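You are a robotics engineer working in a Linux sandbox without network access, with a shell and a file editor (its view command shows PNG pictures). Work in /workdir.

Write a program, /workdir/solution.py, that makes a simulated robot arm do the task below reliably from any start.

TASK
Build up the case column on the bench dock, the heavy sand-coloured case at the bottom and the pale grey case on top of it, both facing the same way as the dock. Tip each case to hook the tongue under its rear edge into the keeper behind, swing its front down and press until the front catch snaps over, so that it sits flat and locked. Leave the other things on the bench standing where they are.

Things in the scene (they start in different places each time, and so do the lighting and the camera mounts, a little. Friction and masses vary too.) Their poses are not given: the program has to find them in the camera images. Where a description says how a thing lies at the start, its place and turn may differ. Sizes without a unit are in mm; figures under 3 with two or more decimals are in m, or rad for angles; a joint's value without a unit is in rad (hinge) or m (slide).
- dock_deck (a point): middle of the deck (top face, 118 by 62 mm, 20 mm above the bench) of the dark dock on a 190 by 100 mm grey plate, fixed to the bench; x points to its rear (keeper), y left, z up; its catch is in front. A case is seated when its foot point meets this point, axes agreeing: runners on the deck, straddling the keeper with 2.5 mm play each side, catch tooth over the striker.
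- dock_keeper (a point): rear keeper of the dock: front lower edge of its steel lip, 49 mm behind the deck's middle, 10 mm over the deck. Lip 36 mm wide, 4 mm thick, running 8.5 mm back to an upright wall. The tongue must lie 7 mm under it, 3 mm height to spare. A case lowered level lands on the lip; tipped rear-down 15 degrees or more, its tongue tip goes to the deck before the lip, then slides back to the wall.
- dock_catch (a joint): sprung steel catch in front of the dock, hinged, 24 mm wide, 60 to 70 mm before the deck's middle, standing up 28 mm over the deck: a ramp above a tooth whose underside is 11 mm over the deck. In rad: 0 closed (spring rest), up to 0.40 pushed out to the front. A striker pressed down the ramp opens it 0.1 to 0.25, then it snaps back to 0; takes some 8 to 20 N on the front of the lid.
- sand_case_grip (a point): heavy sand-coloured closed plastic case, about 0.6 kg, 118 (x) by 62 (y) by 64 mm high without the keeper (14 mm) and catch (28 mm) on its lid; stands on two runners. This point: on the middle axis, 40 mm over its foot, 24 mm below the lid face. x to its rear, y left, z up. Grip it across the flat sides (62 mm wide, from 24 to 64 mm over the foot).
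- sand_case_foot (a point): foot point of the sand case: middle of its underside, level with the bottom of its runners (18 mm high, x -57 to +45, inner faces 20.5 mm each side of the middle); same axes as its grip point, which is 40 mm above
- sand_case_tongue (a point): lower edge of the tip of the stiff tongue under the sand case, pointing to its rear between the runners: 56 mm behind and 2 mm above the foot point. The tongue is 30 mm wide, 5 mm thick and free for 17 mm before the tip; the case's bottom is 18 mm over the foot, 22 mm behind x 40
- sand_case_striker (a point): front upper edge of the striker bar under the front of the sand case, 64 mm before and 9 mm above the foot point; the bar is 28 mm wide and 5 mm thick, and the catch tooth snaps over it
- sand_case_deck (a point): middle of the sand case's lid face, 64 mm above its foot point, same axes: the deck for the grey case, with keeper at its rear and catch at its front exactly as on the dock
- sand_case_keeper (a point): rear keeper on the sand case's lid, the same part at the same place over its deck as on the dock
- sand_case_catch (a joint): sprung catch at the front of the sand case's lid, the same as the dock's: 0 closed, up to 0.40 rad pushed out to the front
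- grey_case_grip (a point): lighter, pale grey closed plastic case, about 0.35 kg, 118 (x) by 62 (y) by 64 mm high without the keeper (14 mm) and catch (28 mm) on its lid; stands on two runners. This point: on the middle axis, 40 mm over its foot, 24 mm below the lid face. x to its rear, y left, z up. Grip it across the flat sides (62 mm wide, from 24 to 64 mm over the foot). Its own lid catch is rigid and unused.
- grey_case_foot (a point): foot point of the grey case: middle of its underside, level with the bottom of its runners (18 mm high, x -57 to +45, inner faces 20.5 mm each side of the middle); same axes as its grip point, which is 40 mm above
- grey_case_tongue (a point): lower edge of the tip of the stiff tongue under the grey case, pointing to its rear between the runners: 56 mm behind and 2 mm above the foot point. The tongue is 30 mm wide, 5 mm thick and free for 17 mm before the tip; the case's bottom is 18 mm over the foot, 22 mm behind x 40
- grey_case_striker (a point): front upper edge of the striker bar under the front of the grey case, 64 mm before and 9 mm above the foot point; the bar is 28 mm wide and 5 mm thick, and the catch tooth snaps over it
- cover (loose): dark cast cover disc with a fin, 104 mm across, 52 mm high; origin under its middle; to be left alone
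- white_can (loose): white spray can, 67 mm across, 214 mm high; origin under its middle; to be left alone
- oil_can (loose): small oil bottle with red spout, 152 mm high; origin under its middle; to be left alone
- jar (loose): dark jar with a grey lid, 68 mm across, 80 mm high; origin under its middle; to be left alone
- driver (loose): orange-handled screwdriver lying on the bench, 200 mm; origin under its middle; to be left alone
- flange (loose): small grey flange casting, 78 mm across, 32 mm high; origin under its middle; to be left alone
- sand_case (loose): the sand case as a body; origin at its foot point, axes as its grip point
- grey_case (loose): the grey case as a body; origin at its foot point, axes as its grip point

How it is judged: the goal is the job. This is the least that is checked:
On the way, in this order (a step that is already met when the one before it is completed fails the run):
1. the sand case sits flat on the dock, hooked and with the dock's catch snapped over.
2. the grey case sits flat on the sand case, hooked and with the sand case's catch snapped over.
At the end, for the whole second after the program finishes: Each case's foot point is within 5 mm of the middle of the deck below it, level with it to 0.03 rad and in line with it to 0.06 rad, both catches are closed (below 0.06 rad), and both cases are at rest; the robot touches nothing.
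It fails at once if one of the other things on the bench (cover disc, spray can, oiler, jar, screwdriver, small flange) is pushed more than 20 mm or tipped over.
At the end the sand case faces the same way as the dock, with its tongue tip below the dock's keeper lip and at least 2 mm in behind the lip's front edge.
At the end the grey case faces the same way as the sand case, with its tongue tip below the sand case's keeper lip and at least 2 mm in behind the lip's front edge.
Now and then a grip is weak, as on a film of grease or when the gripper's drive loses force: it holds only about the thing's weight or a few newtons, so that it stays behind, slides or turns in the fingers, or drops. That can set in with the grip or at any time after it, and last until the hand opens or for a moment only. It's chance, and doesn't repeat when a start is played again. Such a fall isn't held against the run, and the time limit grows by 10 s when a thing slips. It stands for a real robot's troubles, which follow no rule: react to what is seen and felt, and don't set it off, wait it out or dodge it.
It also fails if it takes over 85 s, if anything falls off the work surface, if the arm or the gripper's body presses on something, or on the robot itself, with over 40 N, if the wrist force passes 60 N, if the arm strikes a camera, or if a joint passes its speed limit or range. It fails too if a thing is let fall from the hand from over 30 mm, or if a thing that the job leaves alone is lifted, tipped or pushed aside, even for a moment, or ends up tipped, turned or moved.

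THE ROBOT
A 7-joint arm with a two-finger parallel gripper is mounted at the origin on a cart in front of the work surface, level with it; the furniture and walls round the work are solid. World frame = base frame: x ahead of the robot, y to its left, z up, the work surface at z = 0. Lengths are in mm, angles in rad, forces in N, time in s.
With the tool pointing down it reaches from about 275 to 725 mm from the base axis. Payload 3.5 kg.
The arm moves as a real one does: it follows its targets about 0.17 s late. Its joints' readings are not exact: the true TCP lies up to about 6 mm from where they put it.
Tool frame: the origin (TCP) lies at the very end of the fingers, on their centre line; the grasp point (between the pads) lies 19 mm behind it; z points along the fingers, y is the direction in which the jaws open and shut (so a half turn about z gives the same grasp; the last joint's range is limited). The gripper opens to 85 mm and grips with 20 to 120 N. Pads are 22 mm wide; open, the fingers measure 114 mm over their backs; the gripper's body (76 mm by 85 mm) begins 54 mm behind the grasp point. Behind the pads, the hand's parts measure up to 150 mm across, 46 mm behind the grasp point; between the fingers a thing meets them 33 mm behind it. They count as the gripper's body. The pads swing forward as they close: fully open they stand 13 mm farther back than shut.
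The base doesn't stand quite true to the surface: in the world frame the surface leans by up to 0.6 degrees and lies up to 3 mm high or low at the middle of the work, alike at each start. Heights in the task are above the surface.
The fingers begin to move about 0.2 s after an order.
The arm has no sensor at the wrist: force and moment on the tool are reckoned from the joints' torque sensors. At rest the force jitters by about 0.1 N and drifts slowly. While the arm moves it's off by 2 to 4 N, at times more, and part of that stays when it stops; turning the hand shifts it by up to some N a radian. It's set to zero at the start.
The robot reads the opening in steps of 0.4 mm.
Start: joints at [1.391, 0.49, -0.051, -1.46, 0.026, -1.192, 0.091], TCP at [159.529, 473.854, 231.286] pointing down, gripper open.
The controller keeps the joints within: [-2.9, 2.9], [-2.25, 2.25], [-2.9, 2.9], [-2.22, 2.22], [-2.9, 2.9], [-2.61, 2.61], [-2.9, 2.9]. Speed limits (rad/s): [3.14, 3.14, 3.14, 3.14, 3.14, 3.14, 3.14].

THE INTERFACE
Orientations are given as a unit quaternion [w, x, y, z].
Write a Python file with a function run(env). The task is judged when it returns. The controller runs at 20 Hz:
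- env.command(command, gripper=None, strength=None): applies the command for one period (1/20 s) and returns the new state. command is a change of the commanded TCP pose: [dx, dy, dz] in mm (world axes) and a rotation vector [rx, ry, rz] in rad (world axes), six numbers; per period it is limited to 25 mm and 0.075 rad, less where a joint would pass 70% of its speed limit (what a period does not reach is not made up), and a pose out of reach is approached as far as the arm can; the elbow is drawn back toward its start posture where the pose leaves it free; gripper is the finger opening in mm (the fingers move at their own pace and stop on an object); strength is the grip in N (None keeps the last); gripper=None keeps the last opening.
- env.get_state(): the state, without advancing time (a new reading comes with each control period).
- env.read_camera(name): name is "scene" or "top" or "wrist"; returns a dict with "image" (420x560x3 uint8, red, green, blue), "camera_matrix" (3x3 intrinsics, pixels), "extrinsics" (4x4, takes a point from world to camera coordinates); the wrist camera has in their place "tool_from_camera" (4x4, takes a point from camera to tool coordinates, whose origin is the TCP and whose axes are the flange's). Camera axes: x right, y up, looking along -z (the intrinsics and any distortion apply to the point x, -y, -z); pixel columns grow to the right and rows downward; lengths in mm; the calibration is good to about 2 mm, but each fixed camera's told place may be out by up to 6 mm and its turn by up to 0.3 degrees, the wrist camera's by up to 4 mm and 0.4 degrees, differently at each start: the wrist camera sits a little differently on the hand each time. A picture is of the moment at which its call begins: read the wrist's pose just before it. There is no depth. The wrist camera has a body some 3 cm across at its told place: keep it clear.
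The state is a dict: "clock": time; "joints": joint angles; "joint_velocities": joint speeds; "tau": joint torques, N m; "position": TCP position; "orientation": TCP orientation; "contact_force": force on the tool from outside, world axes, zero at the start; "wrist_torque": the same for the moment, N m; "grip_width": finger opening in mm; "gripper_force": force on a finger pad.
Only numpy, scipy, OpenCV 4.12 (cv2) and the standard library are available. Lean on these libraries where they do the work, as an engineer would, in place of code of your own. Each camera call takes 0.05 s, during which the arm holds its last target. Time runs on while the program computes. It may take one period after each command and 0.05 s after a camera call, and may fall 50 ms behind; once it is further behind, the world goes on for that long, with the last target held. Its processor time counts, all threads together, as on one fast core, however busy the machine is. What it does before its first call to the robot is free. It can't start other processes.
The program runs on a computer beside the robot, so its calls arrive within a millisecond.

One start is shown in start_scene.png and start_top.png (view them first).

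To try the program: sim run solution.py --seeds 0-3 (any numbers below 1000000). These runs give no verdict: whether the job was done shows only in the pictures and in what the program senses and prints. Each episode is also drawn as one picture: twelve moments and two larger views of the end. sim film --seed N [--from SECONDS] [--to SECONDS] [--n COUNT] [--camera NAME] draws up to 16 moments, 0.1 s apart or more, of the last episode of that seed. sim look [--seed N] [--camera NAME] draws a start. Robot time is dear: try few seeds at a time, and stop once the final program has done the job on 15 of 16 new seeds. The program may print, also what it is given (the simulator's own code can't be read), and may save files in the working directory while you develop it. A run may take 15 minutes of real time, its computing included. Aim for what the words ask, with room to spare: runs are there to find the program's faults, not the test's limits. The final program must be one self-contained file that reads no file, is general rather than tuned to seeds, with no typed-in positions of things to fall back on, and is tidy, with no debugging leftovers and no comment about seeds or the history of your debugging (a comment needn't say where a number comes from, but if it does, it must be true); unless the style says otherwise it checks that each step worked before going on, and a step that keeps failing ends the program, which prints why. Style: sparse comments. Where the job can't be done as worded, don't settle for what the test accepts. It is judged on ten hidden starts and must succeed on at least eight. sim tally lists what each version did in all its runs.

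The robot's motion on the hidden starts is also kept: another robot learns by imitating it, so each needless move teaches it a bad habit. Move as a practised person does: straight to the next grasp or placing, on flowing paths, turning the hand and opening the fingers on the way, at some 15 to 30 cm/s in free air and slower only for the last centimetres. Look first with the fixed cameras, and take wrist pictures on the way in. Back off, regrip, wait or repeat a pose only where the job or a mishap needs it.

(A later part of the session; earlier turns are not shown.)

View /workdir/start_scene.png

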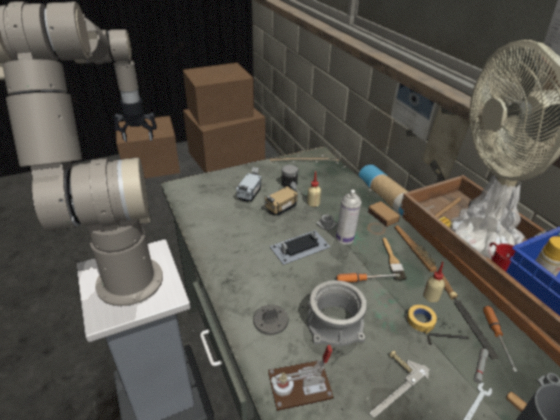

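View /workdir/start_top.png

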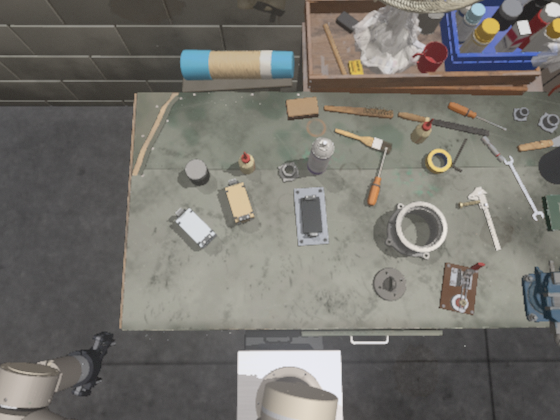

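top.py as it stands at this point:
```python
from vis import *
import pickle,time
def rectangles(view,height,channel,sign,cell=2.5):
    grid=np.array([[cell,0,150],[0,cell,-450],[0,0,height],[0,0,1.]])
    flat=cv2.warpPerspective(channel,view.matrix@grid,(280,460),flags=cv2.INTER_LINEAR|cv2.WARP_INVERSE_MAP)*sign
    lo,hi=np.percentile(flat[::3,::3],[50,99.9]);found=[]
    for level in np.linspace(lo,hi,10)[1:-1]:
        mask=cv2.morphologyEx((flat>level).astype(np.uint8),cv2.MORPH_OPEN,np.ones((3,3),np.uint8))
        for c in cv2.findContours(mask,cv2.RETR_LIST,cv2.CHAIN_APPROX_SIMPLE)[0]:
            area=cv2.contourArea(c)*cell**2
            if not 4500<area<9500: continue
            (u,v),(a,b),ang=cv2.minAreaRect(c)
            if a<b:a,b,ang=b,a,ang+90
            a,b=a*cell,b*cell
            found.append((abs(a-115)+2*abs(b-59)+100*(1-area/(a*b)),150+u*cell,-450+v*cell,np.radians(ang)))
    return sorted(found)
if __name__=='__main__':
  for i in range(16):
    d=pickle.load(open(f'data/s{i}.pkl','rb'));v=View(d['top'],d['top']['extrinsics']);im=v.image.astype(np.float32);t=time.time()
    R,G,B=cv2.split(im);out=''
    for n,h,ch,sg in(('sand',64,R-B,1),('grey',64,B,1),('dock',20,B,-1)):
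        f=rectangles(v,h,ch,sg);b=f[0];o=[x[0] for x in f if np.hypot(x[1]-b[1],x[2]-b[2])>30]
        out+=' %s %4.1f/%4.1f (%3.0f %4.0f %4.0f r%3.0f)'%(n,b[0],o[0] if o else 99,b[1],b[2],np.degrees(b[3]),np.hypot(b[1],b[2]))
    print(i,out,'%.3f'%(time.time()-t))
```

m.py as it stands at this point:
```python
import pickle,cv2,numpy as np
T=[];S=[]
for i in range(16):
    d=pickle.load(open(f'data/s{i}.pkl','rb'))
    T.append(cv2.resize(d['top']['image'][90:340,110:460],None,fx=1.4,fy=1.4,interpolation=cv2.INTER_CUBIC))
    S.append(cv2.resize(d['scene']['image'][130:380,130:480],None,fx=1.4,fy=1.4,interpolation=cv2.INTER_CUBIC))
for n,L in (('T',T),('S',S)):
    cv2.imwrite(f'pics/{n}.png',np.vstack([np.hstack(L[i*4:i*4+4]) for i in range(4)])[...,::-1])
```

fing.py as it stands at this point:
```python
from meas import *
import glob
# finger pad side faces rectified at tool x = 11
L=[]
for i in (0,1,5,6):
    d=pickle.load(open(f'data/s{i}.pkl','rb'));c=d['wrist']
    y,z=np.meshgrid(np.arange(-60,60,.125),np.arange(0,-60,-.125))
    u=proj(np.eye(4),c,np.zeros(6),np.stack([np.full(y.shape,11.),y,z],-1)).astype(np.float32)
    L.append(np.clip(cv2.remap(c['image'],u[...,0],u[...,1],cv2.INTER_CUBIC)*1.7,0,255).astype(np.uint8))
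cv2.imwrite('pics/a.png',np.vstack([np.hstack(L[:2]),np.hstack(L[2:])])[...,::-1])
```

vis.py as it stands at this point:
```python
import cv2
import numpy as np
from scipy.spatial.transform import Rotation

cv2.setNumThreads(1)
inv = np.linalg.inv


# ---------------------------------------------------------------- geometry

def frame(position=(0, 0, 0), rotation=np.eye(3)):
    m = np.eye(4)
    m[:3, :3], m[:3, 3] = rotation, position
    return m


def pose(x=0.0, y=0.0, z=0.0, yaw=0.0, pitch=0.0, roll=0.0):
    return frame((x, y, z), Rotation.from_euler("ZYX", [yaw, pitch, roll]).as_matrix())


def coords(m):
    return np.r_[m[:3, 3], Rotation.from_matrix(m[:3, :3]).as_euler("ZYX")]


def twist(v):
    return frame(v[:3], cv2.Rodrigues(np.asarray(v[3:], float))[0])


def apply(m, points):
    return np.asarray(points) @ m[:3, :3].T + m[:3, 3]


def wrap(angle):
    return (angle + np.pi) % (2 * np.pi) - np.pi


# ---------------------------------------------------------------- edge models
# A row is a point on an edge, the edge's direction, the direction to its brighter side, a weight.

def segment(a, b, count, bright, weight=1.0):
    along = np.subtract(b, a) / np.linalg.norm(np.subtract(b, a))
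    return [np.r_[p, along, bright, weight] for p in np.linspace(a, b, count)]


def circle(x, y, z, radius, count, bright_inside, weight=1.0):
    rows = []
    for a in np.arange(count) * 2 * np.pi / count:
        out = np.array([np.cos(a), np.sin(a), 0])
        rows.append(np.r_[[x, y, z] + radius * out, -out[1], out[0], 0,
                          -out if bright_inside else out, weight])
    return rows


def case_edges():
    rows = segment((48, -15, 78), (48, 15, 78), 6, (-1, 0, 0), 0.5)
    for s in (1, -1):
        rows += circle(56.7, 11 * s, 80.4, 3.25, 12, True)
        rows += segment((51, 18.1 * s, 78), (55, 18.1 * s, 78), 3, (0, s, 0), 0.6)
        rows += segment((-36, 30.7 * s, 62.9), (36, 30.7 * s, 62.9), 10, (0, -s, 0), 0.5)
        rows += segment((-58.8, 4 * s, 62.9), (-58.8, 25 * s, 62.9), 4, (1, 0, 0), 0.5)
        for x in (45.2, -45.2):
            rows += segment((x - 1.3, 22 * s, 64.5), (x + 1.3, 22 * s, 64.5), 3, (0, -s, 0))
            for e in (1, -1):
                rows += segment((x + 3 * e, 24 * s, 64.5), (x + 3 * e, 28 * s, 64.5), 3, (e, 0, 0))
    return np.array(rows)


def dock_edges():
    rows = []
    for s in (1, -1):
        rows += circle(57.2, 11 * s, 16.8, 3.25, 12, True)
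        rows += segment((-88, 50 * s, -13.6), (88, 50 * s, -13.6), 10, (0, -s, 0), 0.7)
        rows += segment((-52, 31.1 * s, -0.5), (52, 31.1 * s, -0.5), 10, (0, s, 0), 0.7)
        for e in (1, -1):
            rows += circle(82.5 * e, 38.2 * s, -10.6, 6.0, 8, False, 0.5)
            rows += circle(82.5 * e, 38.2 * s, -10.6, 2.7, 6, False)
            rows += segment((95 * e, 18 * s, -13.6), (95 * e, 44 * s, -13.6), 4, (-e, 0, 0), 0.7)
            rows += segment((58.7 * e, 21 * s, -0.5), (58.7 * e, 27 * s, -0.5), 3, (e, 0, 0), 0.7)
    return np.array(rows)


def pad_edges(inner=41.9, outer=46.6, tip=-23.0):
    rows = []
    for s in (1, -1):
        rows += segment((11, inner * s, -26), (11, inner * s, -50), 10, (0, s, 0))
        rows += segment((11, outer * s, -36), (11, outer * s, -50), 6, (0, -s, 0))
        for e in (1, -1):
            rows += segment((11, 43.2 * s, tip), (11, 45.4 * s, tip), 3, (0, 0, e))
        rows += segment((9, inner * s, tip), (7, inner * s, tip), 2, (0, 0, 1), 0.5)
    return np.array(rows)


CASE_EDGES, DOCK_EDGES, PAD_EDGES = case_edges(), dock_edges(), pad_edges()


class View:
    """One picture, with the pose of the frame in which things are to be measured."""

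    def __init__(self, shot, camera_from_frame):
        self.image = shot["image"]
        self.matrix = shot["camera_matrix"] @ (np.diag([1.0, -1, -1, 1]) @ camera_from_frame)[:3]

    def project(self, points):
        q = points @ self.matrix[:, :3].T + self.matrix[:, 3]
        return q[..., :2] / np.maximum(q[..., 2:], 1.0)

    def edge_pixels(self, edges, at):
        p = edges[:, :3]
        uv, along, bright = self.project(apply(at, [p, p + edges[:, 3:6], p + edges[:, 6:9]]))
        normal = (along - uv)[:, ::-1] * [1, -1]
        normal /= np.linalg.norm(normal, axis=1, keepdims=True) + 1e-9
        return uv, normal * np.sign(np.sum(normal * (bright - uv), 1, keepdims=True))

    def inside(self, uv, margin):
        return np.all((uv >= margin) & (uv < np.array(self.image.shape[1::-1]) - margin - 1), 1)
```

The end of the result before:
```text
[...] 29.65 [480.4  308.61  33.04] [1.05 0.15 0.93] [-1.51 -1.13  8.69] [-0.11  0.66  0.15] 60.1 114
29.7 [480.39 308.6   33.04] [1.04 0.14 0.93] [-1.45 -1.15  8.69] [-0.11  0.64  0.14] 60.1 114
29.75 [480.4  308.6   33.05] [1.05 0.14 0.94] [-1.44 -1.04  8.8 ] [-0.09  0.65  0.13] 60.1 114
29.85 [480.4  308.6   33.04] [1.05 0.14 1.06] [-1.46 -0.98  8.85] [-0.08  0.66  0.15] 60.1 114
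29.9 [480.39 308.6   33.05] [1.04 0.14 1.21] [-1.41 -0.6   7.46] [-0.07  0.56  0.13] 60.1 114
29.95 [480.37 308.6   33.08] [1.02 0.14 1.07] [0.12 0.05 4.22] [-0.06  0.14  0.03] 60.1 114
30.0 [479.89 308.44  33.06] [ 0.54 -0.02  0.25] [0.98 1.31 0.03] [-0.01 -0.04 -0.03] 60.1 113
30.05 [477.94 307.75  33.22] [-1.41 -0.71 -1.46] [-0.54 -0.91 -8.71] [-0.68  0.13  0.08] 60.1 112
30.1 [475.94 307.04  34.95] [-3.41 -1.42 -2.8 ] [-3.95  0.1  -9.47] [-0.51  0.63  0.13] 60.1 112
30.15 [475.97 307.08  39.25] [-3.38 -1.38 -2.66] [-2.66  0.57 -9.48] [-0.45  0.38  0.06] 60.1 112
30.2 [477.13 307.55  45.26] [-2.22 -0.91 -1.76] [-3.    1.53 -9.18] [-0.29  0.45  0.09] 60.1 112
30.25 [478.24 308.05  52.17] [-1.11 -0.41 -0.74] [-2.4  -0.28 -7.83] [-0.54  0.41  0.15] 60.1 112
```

```bash
cd /workdir; cat >> vis.py <<'E'

    def covered(self, uv, boxes):
        mask = np.zeros(self.image.shape[:2], np.uint8)
        for corners in boxes:
            hull = cv2.convexHull(self.project(corners).clip(-3000, 3000).astype(np.int32))
            cv2.fillConvexPoly(mask, hull, 1)
        u, v = uv.clip(0, np.array(mask.shape[::-1]) - 1).astype(int).T
        return mask[v, u] > 0


def box(x, y, z):
    return np.array(np.meshgrid(x, y, z), float).reshape(3, -1).T


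def best_shift(grey, uv, normal, reach):
    """The shift in pixels that lays the predicted edges best on those in the picture."""
    low = np.floor(uv.min(0)).astype(int) - reach - 3
    size = np.ceil(uv.max(0)).astype(int) + reach + 4 - low
    patch = cv2.warpAffine(grey, np.float32([[1, 0, -low[0]], [0, 1, -low[1]]]), size,
                           flags=cv2.INTER_NEAREST, borderMode=cv2.BORDER_REPLICATE)
    patch = cv2.GaussianBlur(np.log(patch + 10), (0, 0), 1.2)
    gx, gy = cv2.Sobel(patch, -1, 1, 0), cv2.Sobel(patch, -1, 0, 1)
    scale = 1 / (np.hypot(gx, gy) + 0.3)
    gx, gy = gx * scale, gy * scale
    n = 2 * reach + 1
    votes = np.zeros((n, n), np.float32)
    for (u, v), (nx, ny) in zip(np.round(uv).astype(int) - low - reach, normal.astype(np.float32)):
        votes += nx * gx[v:v + n, u:u + n] + ny * gy[v:v + n, u:u + n]
    return np.array(cv2.minMaxLoc(votes)[3]) - reach


def edge_offsets(grey, uv, normal, reach):
    """Where each edge lies along its normal, and whether one was found."""
    t = np.arange(-reach - 1, reach + 1.01, 0.5)
    q = (uv[:, None] + t[:, None] * normal[:, None]).astype(np.float32)
    profile = cv2.remap(grey, q[..., 0], q[..., 1], cv2.INTER_CUBIC, borderMode=cv2.BORDER_REPLICATE)
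    rise = profile[:, 3:-1] - profile[:, 1:-3] + 0.5 * (profile[:, 4:] - profile[:, :-4])
    peak = rise.argmax(1)
    k, row = peak.clip(1, rise.shape[1] - 2), np.arange(len(uv))
    a, b, c = rise[row, k - 1], rise[row, k], rise[row, k + 1]
    offset = t[k + 2] + (0.25 * (a - c) / np.minimum(a - 2 * b + c, -1e-6)).clip(-0.5, 0.5)
    return offset, (k == peak) & (b > 0.1 * profile[row, k + 2] + 3)


def fit_pose(view, edges, channel, guess, spread, reach, hidden=()):
    """Fits an edge model near a guess. Returns the pose and the share of visible edges that agree."""
    uv, normal = view.edge_pixels(edges, guess)
    seen = view.inside(uv, 5) & ~view.covered(uv, hidden)
    if seen.sum() < 36:
        return guess, 0.0
    edges, uv, normal = edges[seen], uv[seen], normal[seen]
    grey = view.image[..., channel].astype(np.float32)
    spread, points = np.asarray(spread), apply(np.eye(4), edges[:, :3])

    def misfit(x, target, normal, weight):
        error = np.sum((view.project(apply(guess @ twist(x * spread), points)) - target) * normal, 1)
        return np.r_[error * weight, x]

    def solve(x, *data):
        return leastsq(misfit, x, data, xtol=1e-2, ftol=1e-2, epsfcn=1e-8, full_output=True)[0]

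    x = solve(np.zeros(6), uv + best_shift(grey, uv, normal, reach), normal, 0.5)
    for window, soft in ((5, 3.0), (4, 1.5), (3, 0.8), (2, 0.5), (2, 0.4)):
        uv, normal = view.edge_pixels(edges, guess @ twist(x * spread))
        offset, found = edge_offsets(grey, uv, normal, window)
        weight = 2.0 * found * edges[:, 9] / np.hypot(1, offset / soft)
        x = solve(x, uv + offset[:, None] * normal, normal, weight)
    return guess @ twist(x * spread), np.average(found & (np.abs(offset) < 0.8), weights=edges[:, 9])
E
sed -i 's/^from scipy.spatial/from scipy.optimize import leastsq\nfrom scipy.spatial/' vis.py
cat > t1.py <<'E'
from top import *
np.set_printoptions(precision=2,suppress=True,linewidth=200)
D=lambda m:coords(m)*[1,1,1,57.3,57.3,57.3]
xs=[]
for i in range(16):
    d=pickle.load(open(f'data/s{i}.pkl','rb'));c=d['wrist'];t=time.time()
    v=View(c,inv(c['tool_from_camera']));m,s=fit_pose(v,PAD_EDGES,1,np.eye(4),[3,3,3,.004,.004,.004],16)
    xs.append(D(inv(m)));print(i,xs[-1],round(s,2),'%.3f'%(time.time()-t),apply(inv(m),c['tool_from_camera'][:3,3])-c['tool_from_camera'][:3,3])
print(np.mean(xs,0))
tiles=[]
for i in range(16):
    d=pickle.load(open(f'data/s{i}.pkl','rb'));v=View(d['top'],d['top']['extrinsics']);im=v.image.astype(np.float32);t=time.time()
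    R,G,B=cv2.split(im);out=''
    for n,h,ch,sg,E,k,z in(('sand',64,R-B,1,CASE_EDGES,0,0),('grey',64,B,1,CASE_EDGES,2,0),('dock',20,B,-1,DOCK_EDGES,2,20)):
        f=rectangles(v,h,ch,sg)
        if n=='grey': f=[x for x in f if np.hypot(x[1]-sand[1],x[2]-sand[2])>50]
        b=f[0]
        if n=='sand':sand=b
        r=[fit_pose(v,E,k,pose(b[1],b[2],z,b[3]+a),[6,6,1,.003,.003,.1],3) for a in(0,np.pi)]
        r.sort(key=lambda x:-x[1]);out+=' %s %s %.2f %.2f'%(n,D(r[0][0])[[0,1,3]].round(),r[0][1],r[1][1])
        u=v.project(apply(r[0][0],[[0,0,h-z],[60,0,h-z]]));M=np.float32([[4,0,80-4*u[0,0]],[0,4,80-4*u[0,1]]])
        M=np.float32([[3.3,0,80-3.3*u[0,0]],[0,3.3,80-3.3*u[0,1]]]);a=cv2.warpAffine(v.image,M,(160,160),flags=cv2.INTER_CUBIC);cv2.line(a,(80,80),tuple((80+2*(u[1]-u[0])).astype(int)),(255,0,0));tiles.append(a)
    print(i,out,'%.3f'%(time.time()-t))
cv2.imwrite('pics/a.png',np.vstack([np.hstack(tiles[i:i+12]) for i in range(0,48,12)])[...,::-1])
E
OMP_NUM_THREADS=1 python3 t1.py
```

View /workdir/pics/a.png

```text
0 [-0.11 -0.91  1.59  0.3   0.07 -0.24] 0.83 0.011 [-0.33 -1.09  1.46]
1 [-0.65  2.81  1.22  0.23  0.06 -0.14] 0.83 0.005 [-0.81  2.78  1.13]
2 [ 0.75 -0.42  0.41 -0.26  0.05  0.17] 0.83 0.004 [ 0.66 -0.35  0.37]
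3 [-2.37  0.07  2.09  0.08  0.08 -0.08] 0.83 0.005 [-2.58 -0.02  1.97]
4 [-2.67  0.23 -2.28  0.32  0.07 -0.16] 0.83 0.004 [-2.87  0.27 -2.39]
5 [-4.65 -0.65 -0.97  0.07  0.07 -0.02] 0.83 0.005 [-4.82 -0.58 -1.07]
6 [-2.04 -0.91  3.15  0.17  0.1  -0.12] 0.83 0.005 [-2.31 -0.97  3.01]
7 [-2.    1.3   1.46  0.22  0.09 -0.08] 0.83 0.005 [-2.26  1.39  1.32]
8 [-1.21  1.58  1.36 -0.02  0.08  0.04] 0.83 0.004 [-1.4   1.66  1.25]
9 [-2.09 -1.31  1.28  0.01  0.   -0.  ] 0.83 0.005 [-2.1  -1.31  1.27]
10 [ 0.18  2.64 -1.37  0.24  0.05 -0.15] 0.83 0.004 [ 0.03  2.6  -1.45]
11 [ 1.03 -0.93 -0.63 -0.27  0.08  0.15] 0.83 0.005 [ 0.85 -0.93 -0.73]
12 [-3.38  0.44 -3.36 -0.    0.07 -0.01] 0.58 0.005 [-3.55  0.41 -3.46]
13 [-2.03 -1.68  1.88 -0.04  0.    0.05] 0.83 0.005 [-2.04 -1.6   1.88]
14 [-0.45 -0.73  1.25  0.02  0.05 -0.05] 0.8 0.004 [-0.57 -0.83  1.18]
15 [-2.77  3.53 -2.95 -0.04  0.12  0.  ] 0.64 0.005 [-3.05  3.49 -3.1 ]
[-1.53  0.32  0.26  0.07  0.06 -0.04]
0  sand [480. 305.  85.] 0.95 0.65 grey [629. 317. -55.] 0.99 0.69 dock [560.  23.  -6.] 0.94 0.80 0.042
1  sand [ 607.  201. -127.] 0.99 0.63 grey [473. 333. 105.] 0.98 0.65 dock [576. -69.  15.] 0.84 0.73 0.041
2  sand [407. 231.  82.] 0.96 0.69 grey [647. 198. -79.] 0.97 0.74 dock [587. -93.  15.] 0.89 0.73 0.040
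3  sand [611. 217.  96.] 0.98 0.68 grey [ 488.  371. -169.] 0.97 0.62 dock [546. -34.   3.] 0.95 0.76 0.038
4  sand [436. 274.  68.] 0.95 0.66 grey [582. 231. -16.] 0.97 0.69 dock [481. -43.  -2.] 0.88 0.74 0.037
5  sand [497. 373. -86.] 1.00 0.65 grey [598. 165. -23.] 0.99 0.68 dock [ 535. -131.   -8.] 0.89 0.73 0.038
6  sand [377. 360. -23.] 0.99 0.67 grey [499. 193. 136.] 1.00 0.73 dock [ 468. -181.   -4.] 0.90 0.71 0.038
7  sand [424. 307.   3.] 1.00 0.68 grey [615. 215.   6.] 0.95 0.66 dock [483. -30.  12.] 0.94 0.78 0.040
8  sand [422. 218. -30.] 1.00 0.71 grey [ 616.  163. -147.] 0.99 0.63 dock [488.  -7.  10.] 0.93 0.75 0.041
9  sand [537. 386. -42.] 0.97 0.61 grey [627. 200.  25.] 0.94 0.63 dock [577. -10.   9.] 0.84 0.74 0.040
10  sand [599. 210.  45.] 0.99 0.64 grey [345. 318. 177.] 1.00 0.70 dock [526. -31. -13.] 0.92 0.72 0.040
11  sand [496. 267. -61.] 1.00 0.61 grey [600. 145. 166.] 0.96 0.67 dock [533. -80. -15.] 0.90 0.75 0.041
12  sand [ 601.  306. -102.] 1.00 0.63 grey [422. 206. 120.] 1.00 0.71 dock [ 542. -118.  -11.] 0.96 0.77 0.041
13  sand [577. 200. -54.] 1.00 0.74 grey [540. 377. -65.] 0.99 0.63 dock [491. -79.  -4.] 0.90 0.73 0.041
14  sand [ 489.  228. -171.] 1.00 0.64 grey [558. 120. 163.] 0.98 0.64 dock [525. -70.  13.] 0.95 0.76 0.040
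15  sand [448. 272.  71.] 0.98 0.62 grey [647. 298. 113.] 0.99 0.71 dock [575. -48. -14.] 0.91 0.75 0.040
```

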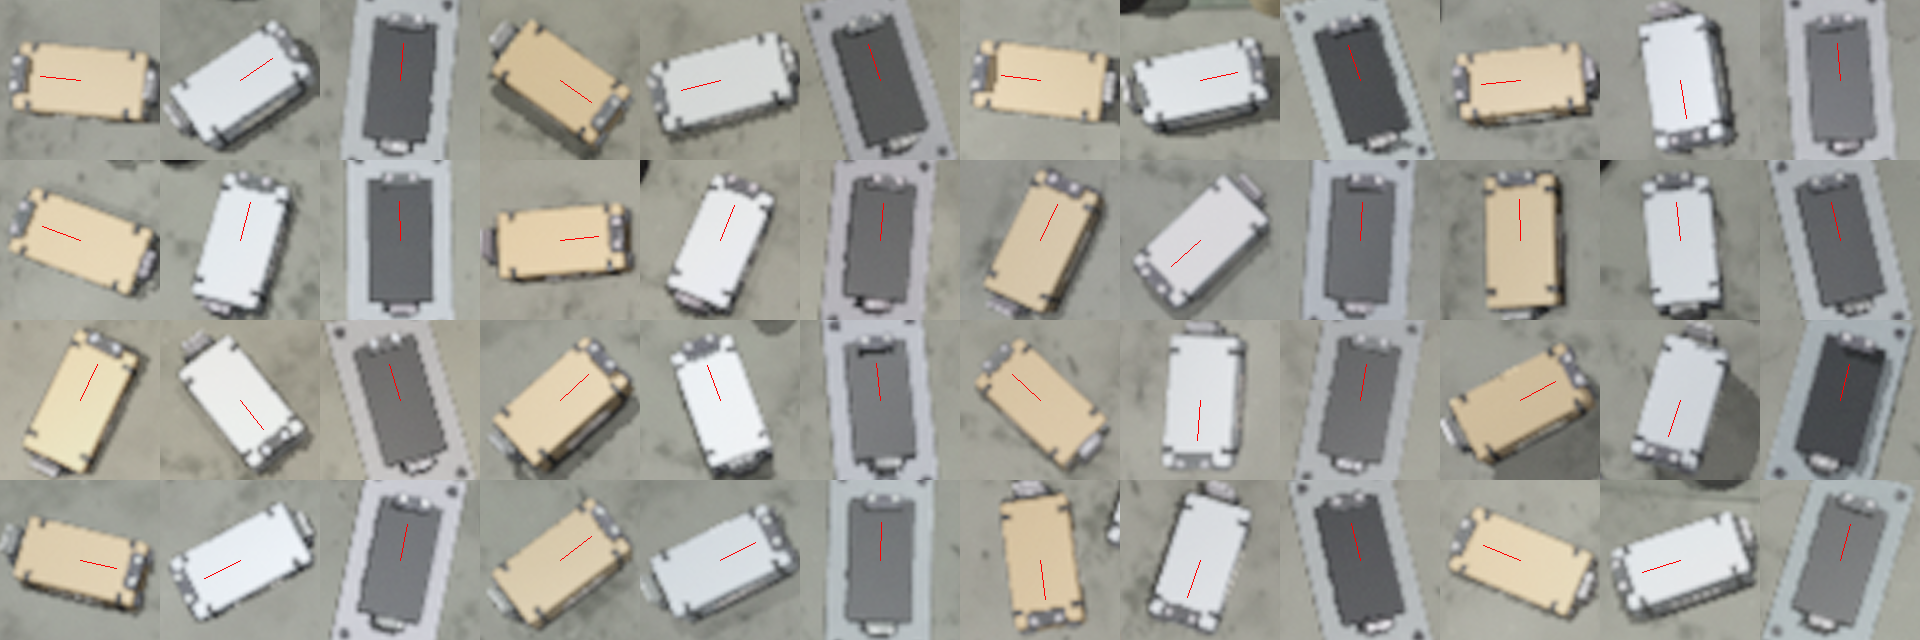

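```bash
cd /workdir; python3 - <<'E'
s=open('vis.py').read()
head=s[:s.index('# ---------------------------------------------------------------- geometry')]
body=s[len(head):]
a=body.index('def pad_edges');b=body.index('CASE_EDGES, DOCK')
body=body[:a]+'''def pad_edges():
    rows = []
    for s in (1, -1):
        rows += segment((13, 41.9 * s, 26), (13, 41.9 * s, 50), 10, (0, s, 0))
        rows += segment((13, 46.6 * s, 36), (13, 46.6 * s, 50), 6, (0, -s, 0))
        rows += segment((11, 41.9 * s, 23.3), (9, 41.9 * s, 23.3), 2, (0, 0, -1), 0.5)
        for e in (1, -1):
            rows += segment((13, 43.2 * s, 23.3), (13, 45.4 * s, 23.3), 3, (0, 0, e))
    return np.array(rows)


'''+body[b:]
body=body.replace("np.asarray(spread), apply(np.eye(4), edges[:, :3])","np.asarray(spread), edges[:, :3]")
open('solution.py','w').write('''"""Stacks the sand case on the dock and the grey case on the sand case, hooked and latched.

Lengths are in mm. The hand frame is the tool frame turned over, so that its z points up the wrist.
"""
from collections import deque
from dataclasses import dataclass

import cv2
import numpy as np
from scipy.optimize import leastsq
from scipy.spatial.transform import Rotation

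cv2.setNumThreads(1)
inv, norm = np.linalg.inv, np.linalg.norm

PERIOD = 0.05
LAG = np.array([0.0, 0.03, 0.21, 0.38, 0.25, 0.13])  # weights of past targets in the arm's pose
SPEED, TURN_RATE, RAMP = 270.0, 1.3, 0.45
SHOULDER, WRIST, ARM_SPAN = np.array([0.0, 0.0, 345.0]), 361.0, (365.0, 728.0)
STIFFNESS = 9.0  # N/mm, vertical
FLIP = np.diag([1.0, -1.0, -1.0, 1.0])

DOCK_HEIGHT, CASE_HEIGHT, CATCH_HEIGHT = 20.0, 64.0, 28.0
TONGUE = np.array([56.0, 0.0, 2.0])
LIP_X, LANDING_X = 49.0, 42.0
TIP_ANGLE = np.radians(17)
OPENING, SHUT, SOFT_GRIP, FIRM_GRIP = 78.0, 40.0, 30.0, 115.0
PRESS_FORCE, FORCE_LIMIT = 30.0, 42.0
ATTEMPTS = 4

# Expected errors of a guessed pose: x, y, z and the turns about them, in the thing's own frame.
FROM_AFAR = (6, 6, 1, 0.003, 0.003, 0.1)
STANDING = (8, 8, 4, 0.008, 0.008, 0.05)
IN_HAND = (4, 0.7, 4, 0.003, 0.02, 0.003)
UNKNOWN = (20, 20, 20, 0.15, 0.15, 0.2)
GOOD_FIT = 0.62


class Mishap(Exception):
    pass


'''+body.replace('np.linalg.norm','norm')+'''

# ---------------------------------------------------------------- finding things

@dataclass
class Thing:
    name: str
    edges: np.ndarray
    channel: int
    face: float  # height of the deck face over the thing's origin
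    pose: np.ndarray = None

    @property
    def deck(self):
        return self.pose @ pose(z=self.face)

    def colour_fits(self, view, at):
        if self.name == "dock":
            return True
        uv = view.project(apply(at, box((10, 25, 38), (-14, 0, 14), [self.face])))
        u, v = uv[view.inside(uv, 0)].astype(int).T
        red, _, blue = view.image[v, u].astype(float).T
        return len(u) > 0 and (np.median(red / (blue + 1)) > 1.22) == (self.name == "sand case")

    def fit(self, view, guess, spread, reach, hidden=()):
        at, support = fit_pose(view, self.edges, self.channel, guess, spread, reach, hidden)
        return at, support * self.colour_fits(view, at)


def deck_outlines(view, contrast, height, cell=2.5):
    """(x, y, heading) of deck-sized rectangles that stand out at a given height within reach."""
    grid = np.array([[cell, 0, 150], [0, cell, -500], [0, 0, height], [0, 0, 1]])
    flat = cv2.warpPerspective(contrast, view.matrix @ grid, (280, 480),
                               flags=cv2.INTER_LINEAR | cv2.WARP_INVERSE_MAP)
    found = []
    for level in np.linspace(*np.percentile(flat[::3, ::3], [50, 99.9]), 10)[1:-1]:
        mask = cv2.morphologyEx((flat > level).astype(np.uint8), cv2.MORPH_OPEN, np.ones((3, 3)))
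        for contour in cv2.findContours(mask, cv2.RETR_LIST, cv2.CHAIN_APPROX_SIMPLE)[0]:
            area = cv2.contourArea(contour) * cell ** 2
            if 4000 < area < 10000:
                centre, sides, angle = cv2.minAreaRect(contour)
                width, length = np.sort(sides) * cell
                misfit = abs(length - 115) + 2 * abs(width - 59) + 100 * (1 - area / (length * width))
                heading = np.radians(angle + 90 * (sides[0] < sides[1]))
                found.append((misfit, *(grid @ [*centre, 1])[:2], heading))
    outlines = []
    for misfit, *outline in sorted(found):
        if misfit < 90 and all(norm(np.subtract(outline, other)[:2]) > 6 for other in outlines):
            outlines.append(outline)
    return outlines


def find_from_above(view, thing, base):
    red, _, blue = cv2.split(view.image.astype(np.float32))
    contrast = {"sand case": red - blue, "grey case": blue, "dock": -blue}[thing.name]
    best, best_support = None, 0.0
    for x, y, heading in deck_outlines(view, contrast, base + thing.face)[:6]:
        if not thing.colour_fits(view, pose(x, y, base, heading)):
            continue
        for turn in (0, np.pi):
            at, support = thing.fit(view, pose(x, y, base, heading + turn), FROM_AFAR, 3)
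            if support > best_support:
                best, best_support = at, support
        if best_support > 0.85:
            break
    return best if best_support > 0.7 else None


# ---------------------------------------------------------------- the arm

def eased(t, start, duration):
    """Progress from 0 to 1 at constant speed between two cosine ramps."""
    ramp = min(RAMP, duration / 2)
    t = np.clip(t - start, 0, duration)
    edge = min(t, duration - t)
    done = (edge - ramp / np.pi * np.sin(np.pi * edge / ramp)) / 2 if edge < ramp else edge - ramp / 2
    done /= duration - ramp
    return done if t < duration / 2 else 1 - done


def travel_time(a, b, speed=SPEED):
    cruise = max(norm(b[:3] - a[:3]) / speed, norm(b[3:] - a[3:]) / TURN_RATE)
    return max(cruise + RAMP, 0.6) if cruise > RAMP else max(2 * np.sqrt(cruise * RAMP), 0.3)


def hand_coords(hand, near_yaw=None):
    """Coordinates with the yaw unwound near a given one, or else to suit the last joint's range."""
    c = coords(hand)
    if near_yaw is None:
        near_yaw = np.arctan2(c[1], c[0]) + 0.09
    c[3] = near_yaw + wrap(c[3] - near_yaw)
    return c


class Arm:
    def __init__(self, env):
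        self.env, self.state = env, env.get_state()
        self.target = hand_coords(self.hand)
        self.past = deque([self.target.copy() for _ in LAG], len(LAG))
        self.forces = deque([self.state["contact_force"]], 6)
        self.stepped = self.clock
        self.mount = np.eye(4)

    @property
    def clock(self):
        return self.state["clock"]

    @property
    def width(self):
        return self.state["grip_width"]

    @property
    def hand(self):
        turn = Rotation.from_quat(self.state["orientation"], scalar_first=True)
        return frame(self.state["position"], turn.as_matrix()) @ FLIP

    def force(self, readings=2):
        return np.mean(list(self.forces)[-readings:], 0)

    def step(self, goal=None, gripper=None, strength=None, free=False):
        change = np.zeros(6) if goal is None else goal - self.target
        change /= max(1, norm(change[:3]) / 24, norm(change[3:]) / 0.068)
        turn = pose(*(self.target + change))[:3, :3] @ pose(*self.target)[:3, :3].T
        command = np.r_[change[:3], Rotation.from_matrix(turn).as_rotvec()]
        self.state = self.env.command(command, gripper, strength)
        self.forces.append(self.state["contact_force"])
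        for _ in range(round((self.clock - self.stepped) / PERIOD) - 1):
            self.past.appendleft(self.target.copy())
        self.target, self.stepped = self.target + change, self.clock
        self.past.appendleft(self.target.copy())
        if free:
            # The controller doesn't report its target, so our record of it follows the arm.
            drift = 0.06 * (hand_coords(self.hand, self.target[3]) - LAG @ np.array(self.past))
            for record in (self.target, *self.past):
                record += drift

    def glide(self, route, timing, wants_look=lambda t: False, free=True):
        """Flows through route()'s poses in overlapping legs, each timed as (start, duration).

        The route may change on the way. Yields the time and, when one was taken, a wrist view.
        """
        points = np.array([self.target, *route()])
        self.state = self.env.get_state()
        began, looked, end = self.clock, -1.0, max(sum(leg) for leg in timing)
        while self.clock - began < end:
            t = self.clock - began + PERIOD
            look = t - looked > 0.24 and wants_look(t)
            points[1:] += 0.4 * (np.array(route()) - points[1:])
            progress = [eased(t + look * PERIOD / 2, *leg) for leg in timing]
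            self.step(points[0] + progress @ np.diff(points, axis=0), free=free)
            looked = t if look else looked
            yield t, self.look() if look else None
            self.state = self.env.get_state()

    def move(self, goal, speed=SPEED, free=True):
        for _ in self.glide(lambda: [goal], [(0, travel_time(self.target, goal, speed))], free=free):
            pass

    def look(self):
        self.state = self.env.get_state()
        shot = self.env.read_camera("wrist")
        return View(shot, inv(self.hand @ self.mount @ FLIP @ shot["tool_from_camera"]))

    def look_from_above(self):
        shot = self.env.read_camera("top")
        return View(shot, shot["extrinsics"])

    def calibrate_camera(self):
        """Corrects the wrist camera's told place from where it sees the wide open finger pads."""
        view, hand = self.look(), self.hand
        pads, support = fit_pose(view, PAD_EDGES, 1, hand, (3, 3, 3, 0.004, 0.004, 0.004), 16)
        if support > 0.5:
            self.mount = inv(pads) @ hand

    def silhouette(self):
        half = self.width / 2
        parts = [box((-14, 14), (s * (half - 4), s * (half + 18)), (15, 60)) for s in (1, -1)]
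        parts += [box((-20, 20), (s * (half - 8), s * 80), (58, 85)) for s in (1, -1)]
        parts.append(box((-38, 36), (-42, 42), (75, 90)))
        return [apply(self.hand, part) for part in parts]

    def open(self):
        for _ in range(20):
            self.step(gripper=OPENING)
            if self.width > 70:
                return
        raise Mishap("the fingers did not open")


# ---------------------------------------------------------------- the job

def tipped(x, z, pitch, y=0.0):
    """A case's pose on a deck, given by its tongue tip and its rear-down tilt."""
    return pose(x, y, z, 0, pitch) @ frame(-TONGUE)


def grasp_on(lean):
    """The hand's pose on a case, leaning toward the case's front."""
    return pose(-5, 0, 43, 0, -lean) @ pose(z=-19)


def choose_lean(case):
    """Leaning to the front keeps the hand off things behind the dock, if the arm can reach so."""
    def overreach(lean):
        wrist = apply(case @ grasp_on(lean), [0, 0, WRIST]) - SHOULDER
        return max(0, ARM_SPAN[0] - norm(wrist), norm(wrist + [0, 0, 110]) - ARM_SPAN[1])
    return min(np.radians(np.arange(10, -7, -1)), key=overreach)


def distance_to_path(point, a, b):
    point, a, b = point[:2], a[:2], b[:2]
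    along = np.clip((point - a) @ (b - a) / ((b - a) @ (b - a) + 1e-9), 0, 1)
    return norm(a + along * (b - a) - point)


class Stacker:
    """Takes one case to the deck of its base and latches it there."""

    def __init__(self, arm, case, base, others):
        self.arm, self.case, self.base, self.others = arm, case, base, others
        self.grip = None  # the case's pose in the hand
        self.rest = case.pose

    def on_deck(self):
        """The case's tongue tip, yaw, pitch and roll, in the deck's frame."""
        at = self.case.pose if self.grip is None else self.arm.hand @ self.grip
        return coords(inv(self.base.deck) @ at @ frame(TONGUE))

    def hand_for(self, at):
        return hand_coords(at @ inv(self.grip), np.arctan2(*self.base.pose[1::-1, 0]))

    def track(self, view, thing, spread=STANDING, reach=20):
        hidden = self.arm.silhouette()
        if self.grip is not None:
            hidden.append(apply(self.arm.hand @ self.grip, box((-70, 66), (-35, 35), (0, 82))))
        at, support = thing.fit(view, thing.pose, spread, reach, hidden)
        if support > GOOD_FIT:
            thing.pose = at
        return support > GOOD_FIT

    def track_grip(self, view):
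        hand, hidden = self.arm.hand, self.arm.silhouette()
        for spread, reach in ((IN_HAND, 8), ((15, 1, 15, 0.005, 0.25, 0.005), 45)):
            at, support = self.case.fit(view, hand @ self.grip, spread, reach, hidden)
            if support > GOOD_FIT + 0.1:
                self.grip = inv(hand) @ at
                return True
        return False

    def check_grip(self, view, reference):
        if self.arm.width < 55:
            raise Mishap("it is no longer between the fingers")
        if view is not None:
            if not self.track_grip(view):
                raise Mishap("it has shifted in the fingers and can't be made out")
            shift = coords(inv(reference @ pose(z=43)) @ self.grip @ pose(z=43))
            if norm(shift[:3]) > 5 or abs(shift[4]) > 0.1:
                raise Mishap("it is slipping in the fingers")

    def approach(self):
        arm, case = self.arm, self.case
        grasp = grasp_on(choose_lean(case.pose))
        yaw = hand_coords(case.pose @ grasp)[3]

        def goal(rise=0.0):
            return hand_coords(case.pose @ pose(z=rise) @ grasp, yaw)

        clear = arm.target.copy()
        clear[2] = max(clear[2], self.base.deck[2, 3] + CATCH_HEIGHT + 15)
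        rise = travel_time(arm.target, clear)
        delay = 0.6 * rise if clear[2] > arm.target[2] + 5 else 0.0
        across = travel_time(clear, goal(90))
        timing = [(0, rise), (delay, across), (delay + across - 0.4, 1.0)]
        seen = 0
        for t, view in arm.glide(lambda: [clear, goal(90), goal()], timing,
                                 lambda t: -0.75 < t - delay - across < 0.4):
            if view:
                seen += self.track(view, case)
            if t > delay + across and not seen:
                raise Mishap("the wrist camera doesn't see it where it should be")
        return goal()

    def close(self, goal):
        arm = self.arm
        for _ in range(30):
            if norm(arm.hand[:3, 3] - goal[:3]) < 3:
                break
            arm.step(goal, free=True)
        else:
            raise Mishap("the hand can't reach it")
        self.rest = self.case.pose
        for _ in range(25):
            arm.step(goal, SHUT, SOFT_GRIP)
            if arm.state["gripper_force"] > 5 and arm.width < 66 or arm.width < 55:
                break
        arm.step(strength=FIRM_GRIP)
        if not 55 < arm.width < 66:
            raise Mishap("the fingers did not close on it")
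        self.grip = inv(arm.hand) @ self.case.pose
        self.grip[1, 3] = 0.0
        if not self.track_grip(arm.look()):
            raise Mishap("it doesn't sit in the fingers as it should")

    def carry(self):
        arm, reference = self.arm, self.grip

        def before(x, z):
            return self.hand_for(self.base.deck @ tipped(x, z, TIP_ANGLE))

        start, gate = arm.target.copy(), before(LANDING_X - 45, 42)
        lifted = start.copy()
        lifted[2] = max(gate[2] - 20, start[2] + 30)
        overlap = 0.35
        for other in self.others:
            if distance_to_path(other.pose[:3, 3], start, gate) < 155:
                lifted[2] = max(lifted[2], start[2] + CASE_HEIGHT + CATCH_HEIGHT + 25)
                overlap = 0.65
        if norm(start[:2] - self.base.pose[:2, 3]) < 220:
            overlap = 0.65
        lift = travel_time(start, lifted)
        across = travel_time(lifted, gate)
        arrive = overlap * lift + across
        timing = [(0, lift), (overlap * lift, across), (arrive - 0.35, 1.1)]

        def route():
            above = before(LANDING_X - 45, 42)
            above[2] = max(above[2], lifted[2])
            return [lifted, above, before(LANDING_X, 4)]

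        seen = 0
        for t, view in arm.glide(route, timing, lambda t: t > 0.25):
            self.check_grip(view, reference)
            if view and t > arrive - 0.7:
                seen += self.track(view, self.base, reach=8 if seen else 25)
            if t > arrive + 0.15 and not seen:
                raise Mishap("the wrist camera doesn't see the deck")

    def latch(self):
        arm, deck, reference = self.arm, self.base.deck, self.grip
        tare = arm.force(6)
        count = 0

        def place(x, z, pitch):
            nonlocal count
            arm.step(self.hand_for(deck @ tipped(x, z, pitch)))
            count += 1
            self.check_grip(arm.look() if count % 6 == 0 else None, reference)
            force = (arm.force() - tare) @ deck[:3, :3]
            print('%.2f' % arm.clock, np.round([x, z, np.degrees(pitch)], 1), (self.on_deck() * [1, 1, 1, 57.3, 57.3, 57.3]).round(1), (arm.force(1) - tare).round(1), arm.state["wrist_torque"].round(2))
            if norm(force) > FORCE_LIMIT:
                raise Mishap("it jams")
            return force

        z = 4.0
        while place(LANDING_X, z, TIP_ANGLE)[2] < 3.5:
            z -= 0.6
            if z < -8:
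                raise Mishap("the tongue does not meet the deck")
        level = self.on_deck()[2]
        z = level - 0.3
        for t in np.arange(1, 17) * PERIOD:
            force = place(LANDING_X + (56.5 - LANDING_X) * eased(t, 0, 0.8), z, TIP_ANGLE)
            z += 0.015 * (force[2] - 4)
        for t in np.arange(1, 41) * PERIOD:
            pitch = TIP_ANGLE - (TIP_ANGLE + 0.015) * eased(t, 0, 1.6)
            push = np.interp(pitch, [0.05, 0.17], [PRESS_FORCE, 4])
            rock = np.clip(2 - 11 * np.sin(pitch), 0, 2)
            force = place(56.3, z + rock - (push - 4) / STIFFNESS, pitch)
            z += 0.01 * (force[2] - push)

    def release(self):
        arm = self.arm
        self.case.pose, self.grip = arm.hand @ self.grip, None
        arm.open()
        up = arm.target + [0, 0, 90, 0, 0, 0]
        for t, view in arm.glide(lambda: [up], [(0, 0.8)], lambda t: t > 0.4):
            if view:
                print(self.track(view, self.case), (self.on_deck() * [1, 1, 1, 57.3, 57.3, 57.3]).round(1))

    def run(self):
        self.close(self.approach())
        self.carry()
        self.latch()
        self.release()


def run(env):
    arm = Arm(env)
    dock = Thing("dock", DOCK_EDGES, 2, 0.0)
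    sand = Thing("sand case", CASE_EDGES, 0, CASE_HEIGHT)
    grey = Thing("grey case", CASE_EDGES, 2, CASE_HEIGHT)
    view = arm.look_from_above()
    dock.pose = find_from_above(view, dock, DOCK_HEIGHT)
    sand.pose = find_from_above(view, sand, 0.0)
    arm.calibrate_camera()
    grey.pose = find_from_above(view, grey, 0.0)
    arm.step(gripper=OPENING)
    try:
        Stacker(arm, sand, dock, [grey]).run()
        Stacker(arm, grey, sand, []).run()
    except Mishap as e:
        print(e)
''')
E
cat > dev.py <<'E'
import sys, pickle, glob, traceback, os
sys.path.insert(0,'/workdir')
import numpy as np
import solution as S
class Log:
    def __init__(s,env): s.env=env;s.log=[];s.pics=[];s.fits=[]
    def get_state(s): return s.env.get_state()
    def command(s,c,gripper=None,strength=None):
        r=s.env.command(c,gripper,strength);s.log.append((r,np.array(c),gripper,strength));return r
    def read_camera(s,n):
        st=s.env.get_state();r=s.env.read_camera(n);s.pics.append((n,st,r));return r
def run(env,cls=Log):
    np.set_printoptions(suppress=True,linewidth=200)
    e=cls(env);f=S.fit_pose
    def fit(view,edges,ch,guess,spread,reach,hidden=()):
        at,sup=f(view,edges,ch,guess,spread,reach,hidden)
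        e.fits.append((len(e.pics)-1,view.matrix,len(edges),ch,guess,spread,reach,hidden,at,sup));return at,sup
    S.fit_pose=fit
    try: S.run(e)
    except Exception: print(traceback.format_exc())
    key='%d'%e.pics[0][2]['extrinsics'][:3,3].__abs__().sum().__mul__(100)
    print('log',key)
    pickle.dump((e.log,e.pics,e.fits),open('/workdir/data/run_%s.pkl'%key,'wb'))
E
cat > fits.py <<'E'
import sys,pickle,numpy as np,cv2,solution as S
np.set_printoptions(precision=1,suppress=True,linewidth=200)
log,pics,fits=pickle.load(open('data/run_%s.pkl'%sys.argv[1],'rb'))
t0,t1=(float(x) for x in sys.argv[2:4]) if len(sys.argv)>3 else (0,999)
D=lambda m:S.coords(m)*[1,1,1,57.3,57.3,57.3]
ims={}
for i,M,n,ch,guess,spread,reach,hidden,at,sup in fits:
    name,st,shot=pics[i]
    if not t0<=st['clock']<=t1: continue
    hand=S.frame(st['position'],S.Rotation.from_quat(st['orientation'],scalar_first=True).as_matrix())@S.FLIP
    E={len(e):e for e in(S.CASE_EDGES,S.DOCK_EDGES,S.PAD_EDGES)}[n]
    print('%.2f'%st['clock'],n,ch,reach,'%.2f'%sup,D(at),'inhand',D(S.inv(hand)@at) if spread[1]<=1 else '')
    v=S.View(shot,np.eye(4));v.matrix=M;im=ims.setdefault(i,shot['image'].copy())
    uv,_=v.edge_pixels(E,at);c=v.covered(uv,hidden)
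    for p,h in zip(uv,c): cv2.circle(im,tuple(p.round().clip(-9,999).astype(int)),1,(0,0,255) if h else (0,255,0) if sup>.62 else (255,0,0),-1)
    cv2.putText(im,'%.2f'%st['clock'],(5,20),0,.7,(255,255,0),2)
A=list(ims.values())[:20]
while len(A)%4:A.append(A[0]*0)
cv2.imwrite('pics/a.png',cv2.resize(np.vstack([np.hstack(A[i:i+4]) for i in range(0,len(A),4)]),None,fx=.75,fy=.75,interpolation=cv2.INTER_AREA)[...,::-1])
E
sim run dev.py --seeds 0
```

```text
seed 0: ran (11.2 s)
  peaks (forces smoothed over 0.04 s; joint_speed as a share of its limit): {'wrist_N': 32.6, 'joint_speed': 0.29}
  printed:
    6.25 [42.  4. 17.] [42.7 -1.8  3.3 -0.2 16.9 -0. ] [ 0.4 -1.   0.1] [-0.85 -0.81 -0.09]
    6.30 [42.   3.4 17. ] [42.8 -1.7  3.  -0.2 16.9 -0. ] [0.5 0.  0.4] [-0.65 -0.81 -0.1 ]
    6.35 [42.   2.8 17. ] [42.4 -1.7  2.4 -0.2 17.  -0.1] [0.4 0.1 0.6] [-0.62 -0.85 -0.13]
    6.40 [42.   2.2 17. ] [42.6 -1.4  2.1 -0.2 17.1 -0.1] [ 0.5 -0.9  0.5] [-0.75 -0.85 -0.13]
    6.45 [42.   1.6 17. ] [43.1 -1.2  2.3 -0.2 17.  -0.1] [ 0.7 -0.1  1.2] [-0.65 -0.85 -0.09]
    6.50 [42.  1. 17.] [42.8 -1.2  2.2 -0.2 17.1 -0.1] [-0.6 -0.8  1.8] [-0.75 -0.64 -0.06]
    6.60 [42.   0.4 17. ] [42.4 -1.3  1.1 -0.2 17.1 -0.1] [ 0.  -0.8  1.1] [-0.73 -0.77 -0.09]
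    6.65 [42.  -0.2 17. ] [42.2 -1.4  0.6 -0.2 17.1 -0.1] [-0.  -0.   0.8] [-0.62 -0.76 -0.1 ]
    6.70 [42.  -0.8 17. ] [42.2 -1.4  0.2 -0.3 17.1 -0.1] [0.5 1.2 0.4] [-0.43 -0.84 -0.13]
    6.75 [42.  -1.4 17. ] [42.4 -1.5 -0.2 -0.3 17.1 -0.1] [-0.3  0.7  0.7] [-0.53 -0.69 -0.07]
    6.80 [42. -2. 17.] [42.4 -1.6 -0.6 -0.2 17.1 -0.1] [-2.8  0.9  5.6] [-0.49 -0.34 -0.03]
    6.85 [42.  -2.6 17. ] [42.7 -1.6 -0.5 -0.2 17.  -0.1] [-1.9  0.9  6.8] [-0.5  -0.46 -0.07]
    6.95 [42.  -0.8 17. ] [43.2 -1.7 -0.8 -0.2 16.9 -0.1] [-3.6  1.  17.5] [-0.4  -0.2  -0.02]
    7.00 [42.2 -0.7 17. ] [43.3 -1.8 -0.9 -0.2 16.9 -0.1] [-4.   1.4 18.4] [-0.36 -0.21 -0.03]
    7.05 [42.6 -0.5 17. ] [43.4 -1.8 -0.7 -0.2 16.9 -0.1] [-3.6  0.3 14.6] [-0.56 -0.2  -0.04]
    7.10 [43.3 -0.3 17. ] [43.6 -1.8 -0.7 -0.3 16.9 -0.1] [-3.4  0.8 11.5] [-0.5  -0.22 -0.03]
    7.15 [44.4 -0.2 17. ] [43.9 -1.7 -0.6 -0.3 16.9 -0.1] [-2.9  0.1 10.4] [-0.6  -0.31 -0.04]
    7.20 [45.8 -0.1 17. ] [44.1 -1.7 -0.5 -0.3 16.9 -0. ] [-1.1  1.3  9.7] [-0.43 -0.58 -0.11]
    7.30 [47.5  0.  17. ] [44.  -1.7 -0.7 -0.2 17.1 -0. ] [-2.   0.3 14.9] [-0.54 -0.48 -0.1 ]
    7.35 [49.2  0.1 17. ] [44.5 -1.8 -0.6 -0.2 17.1 -0.1] [-2.3 -0.7 11.8] [-0.8  -0.41 -0.09]
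    7.40 [51.   0.3 17. ] [45.6 -1.8 -0.4 -0.3 17.1 -0. ] [-1.1 -1.3  6.8] [-0.86 -0.62 -0.1 ]
    7.45 [52.7  0.4 17. ] [47.1 -1.6 -0.2 -0.3 17.1 -0. ] [ 0.4 -2.3 -0.2] [-1.13 -0.84 -0.11]
    7.50 [54.1  0.4 17. ] [48.9 -1.3 -0.1 -0.2 17.1 -0. ] [0.9 0.9 1.9] [-0.43 -0.9  -0.15]
    7.55 [55.2  0.3 17. ] [50.6 -1.2 -0.3 -0.3 17.1 -0. ] [-0.3  1.2  1.6] [-0.47 -0.72 -0.09]
    7.65 [55.9  0.3 17. ] [53.8 -1.4 -0.3 -0.3 17.1 -0. ] [ 0.5 -0.3  3.4] [-0.68 -0.84 -0.11]
    7.70 [56.3  0.3 17. ] [54.8 -1.5 -0.3 -0.3 17.1 -0. ] [-0.1  0.4  3.5] [-0.58 -0.76 -0.1 ]
    7.75 [56.5  0.2 17. ] [55.4 -1.6 -0.3 -0.3 17.1 -0.1] [0.1 0.5 3.4] [-0.6  -0.79 -0.12]
    7.80 [56.5  0.2 17. ] [55.8 -1.6 -0.4 -0.3 17.1 -0.1] [-0.3  0.9  4.1] [-0.51 -0.72 -0.1 ]
    7.85 [56.3  0.2 17. ] [56.1 -1.7 -0.4 -0.3 17.1 -0.1] [-1.   0.5  8. ] [-0.5  -0.57 -0.12]
    7.90 [56.3  0.3 16.9] [56.1 -1.7 -0.4 -0.2 17.1 -0.1] [-2.7  1.  12.2] [-0.41 -0.22 -0.12]
    8.00 [56.3  0.3 16.8] [56.2 -1.7 -0.4 -0.2 17.2 -0.1] [-6.1  0.6 14.9] [-0.51  0.56 -0.09]
    8.05 [56.3  0.4 16.5] [56.1 -1.7 -0.4 -0.2 17.2 -0.1] [-3.8  1.  13.5] [-0.42  0.04 -0.11]
    8.10 [56.3  0.5 16.2] [56.1 -1.7 -0.4 -0.2 17.1 -0.1] [-4.2  1.6 14.7] [-0.31  0.14 -0.14]
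    8.15 [56.3  0.6 15.6] [56.1 -1.7 -0.5 -0.2 17.  -0.1] [-5.7  1.2 16.2] [-0.36  0.44 -0.1 ]
    8.20 [56.3  0.7 15. ] [56.2 -1.7 -0.5 -0.2 16.7 -0. ] [-6.7  1.5 18. ] [-0.2   0.66 -0.05]
    8.25 [56.3  0.9 14.3] [56.4 -1.7 -0.5 -0.2 16.3 -0. ] [-8.8  0.  19.5] [-0.5   1.05 -0.  ]
    8.35 [56.3  1.  13.5] [56.5 -1.7 -0.4 -0.2 15.2 -0.1] [-5.  -0.3 12.2] [-0.58  0.24 -0.1 ]
    8.40 [56.3  1.1 12.7] [56.5 -1.7 -0.4 -0.2 14.8 -0.1] [-5.1  2.  11.3] [-0.17  0.25 -0.03]
    8.45 [56.3  1.2 12. ] [56.6 -1.8 -0.4 -0.2 14.3 -0.1] [-4.1  1.9 12.1] [-0.16  0.17 -0.1 ]
    8.50 [56.3  1.3 11.2] [56.7 -1.8 -0.4 -0.2 13.7 -0.1] [-3.9  1.9 11.4] [-0.21  0.17 -0.15]
    8.55 [56.3  1.4 10.4] [56.8 -1.8 -0.4 -0.2 13.1 -0.1] [-4.6  1.9 10.6] [-0.21  0.25 -0.09]
    8.60 [56.3  1.5  9.6] [56.6 -1.7 -0.5 -0.2 12.5 -0.1] [-2.2 -1.4  7.5] [-0.85 -0.18 -0.19]
    8.70 [56.3  1.4  8.8] [56.7 -1.7 -0.3 -0.2 11.  -0.1] [ 0.2 -0.6  3.3] [-0.64 -0.63 -0.16]
    8.75 [56.3  1.2  8.1] [56.6 -1.5 -0.3 -0.2 10.5 -0. ] [1.5 0.6 1.5] [-0.52 -0.77 -0.22]
    8.80 [56.3  0.9  7.3] [57.  -1.6 -0.3 -0.2  9.9 -0. ] [ 0.8 -0.3  2.8] [-0.61 -0.57 -0.19]
    8.85 [56.3  0.6  6.5] [57.1 -1.6 -0.3 -0.2  9.2 -0. ] [-2.  -0.1  6.5] [-0.46 -0.1  -0.17]
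    8.90 [56.3  0.3  5.7] [57.1 -1.5 -0.3 -0.2  8.4 -0. ] [-2.5 -1.1  7.9] [-0.63 -0.07 -0.18]
    8.95 [56.3  0.1  5. ] [57.3 -1.6 -0.2 -0.2  7.6 -0.1] [-4.8 -1.7 11.5] [-0.62  0.25 -0.15]
    9.05 [56.3 -0.3  4.2] [57.8 -1.6  0.3 -0.2  6.1 -0.1] [-2.6 -1.1 12.9] [-0.6   0.33 -0.16]
    9.10 [56.3 -0.6  3.4] [57.8 -1.6  0.3 -0.2  5.5 -0.1] [-2.6  0.  18.3] [-0.29  0.22 -0.18]
    9.15 [56.3 -0.8  2.6] [58.  -1.6  0.4 -0.2  5.  -0.1] [-4.5  1.8 23.1] [ 0.14  0.63 -0.15]
    9.20 [56.3 -0.7  1.9] [58.1 -1.6  0.5 -0.2  4.3 -0. ] [-7.8  0.  30.4] [-0.07  1.09 -0.22]
    9.25 [56.3 -0.6  1.1] [57.7 -1.6  0.1 -0.2  3.7 -0. ] [-11.9   1.8  35.8] [ 0.34  0.48 -0.1 ]
    9.30 [56.3 -0.5  0.5] [58.1 -1.6  0.8 -0.2  2.7 -0. ] [-8.4  0.9 25.3] [-0.03  0.77 -0.16]
    9.40 [56.3 -0.4 -0. ] [58.1 -1.6  1.  -0.2  1.3 -0. ] [-9.8 -0.5 28.2] [-0.2   0.45 -0.16]
    9.45 [56.3 -0.4 -0.4] [58.2 -1.6  1.1 -0.2  0.9  0. ] [-9.8  0.6 29.8] [ 0.06  0.29 -0.12]
    9.50 [56.3 -0.4 -0.7] [58.2 -1.6  1.1 -0.2  0.5  0. ] [-8.2  0.1 24. ] [ 0.13  0.51 -0.19]
    9.55 [56.3 -0.4 -0.8] [58.2 -1.6  1.2 -0.2  0.1  0. ] [-12.7  -0.4  33.2] [-0.04  0.68 -0.25]
    9.60 [56.3 -0.5 -0.9] [58.1 -1.6  1.2 -0.2 -0.2  0. ] [-14.8   0.3  39.1] [ 0.31  0.57 -0.09]
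    9.65 [56.3 -0.4 -0.9] [58.4 -1.6  1.7 -0.2 -0.7  0. ] [-13.6  -0.8  37.3] [ 0.08  0.52 -0.16]
    9.75 [56.3 -0.3 -0.9] [58.5 -1.6  1.8 -0.2 -0.9  0. ] [-13.1  -1.1  38.2] [ 0.06  0.57 -0.23]
    9.80 [56.3 -0.2 -0.9] [58.5 -1.5  1.9 -0.2 -1.   0. ] [-12.8  -1.3  38.5] [ 0.02  0.56 -0.28]
    9.85 [56.3 -0.2 -0.9] [58.5 -1.6  1.9 -0.2 -1.   0. ] [-13.3  -0.2  40.1] [ 0.32  0.62 -0.2 ]
    9.90 [56.3 -0.1 -0.9] [58.5 -1.6  1.9 -0.2 -1.   0. ] [-13.4  -1.1  39.7] [ 0.08  0.63 -0.2 ]
    it jams
    log 190761
seed 0 drawn, picture: /workdir/pics/film_33_0.png
1 run
```

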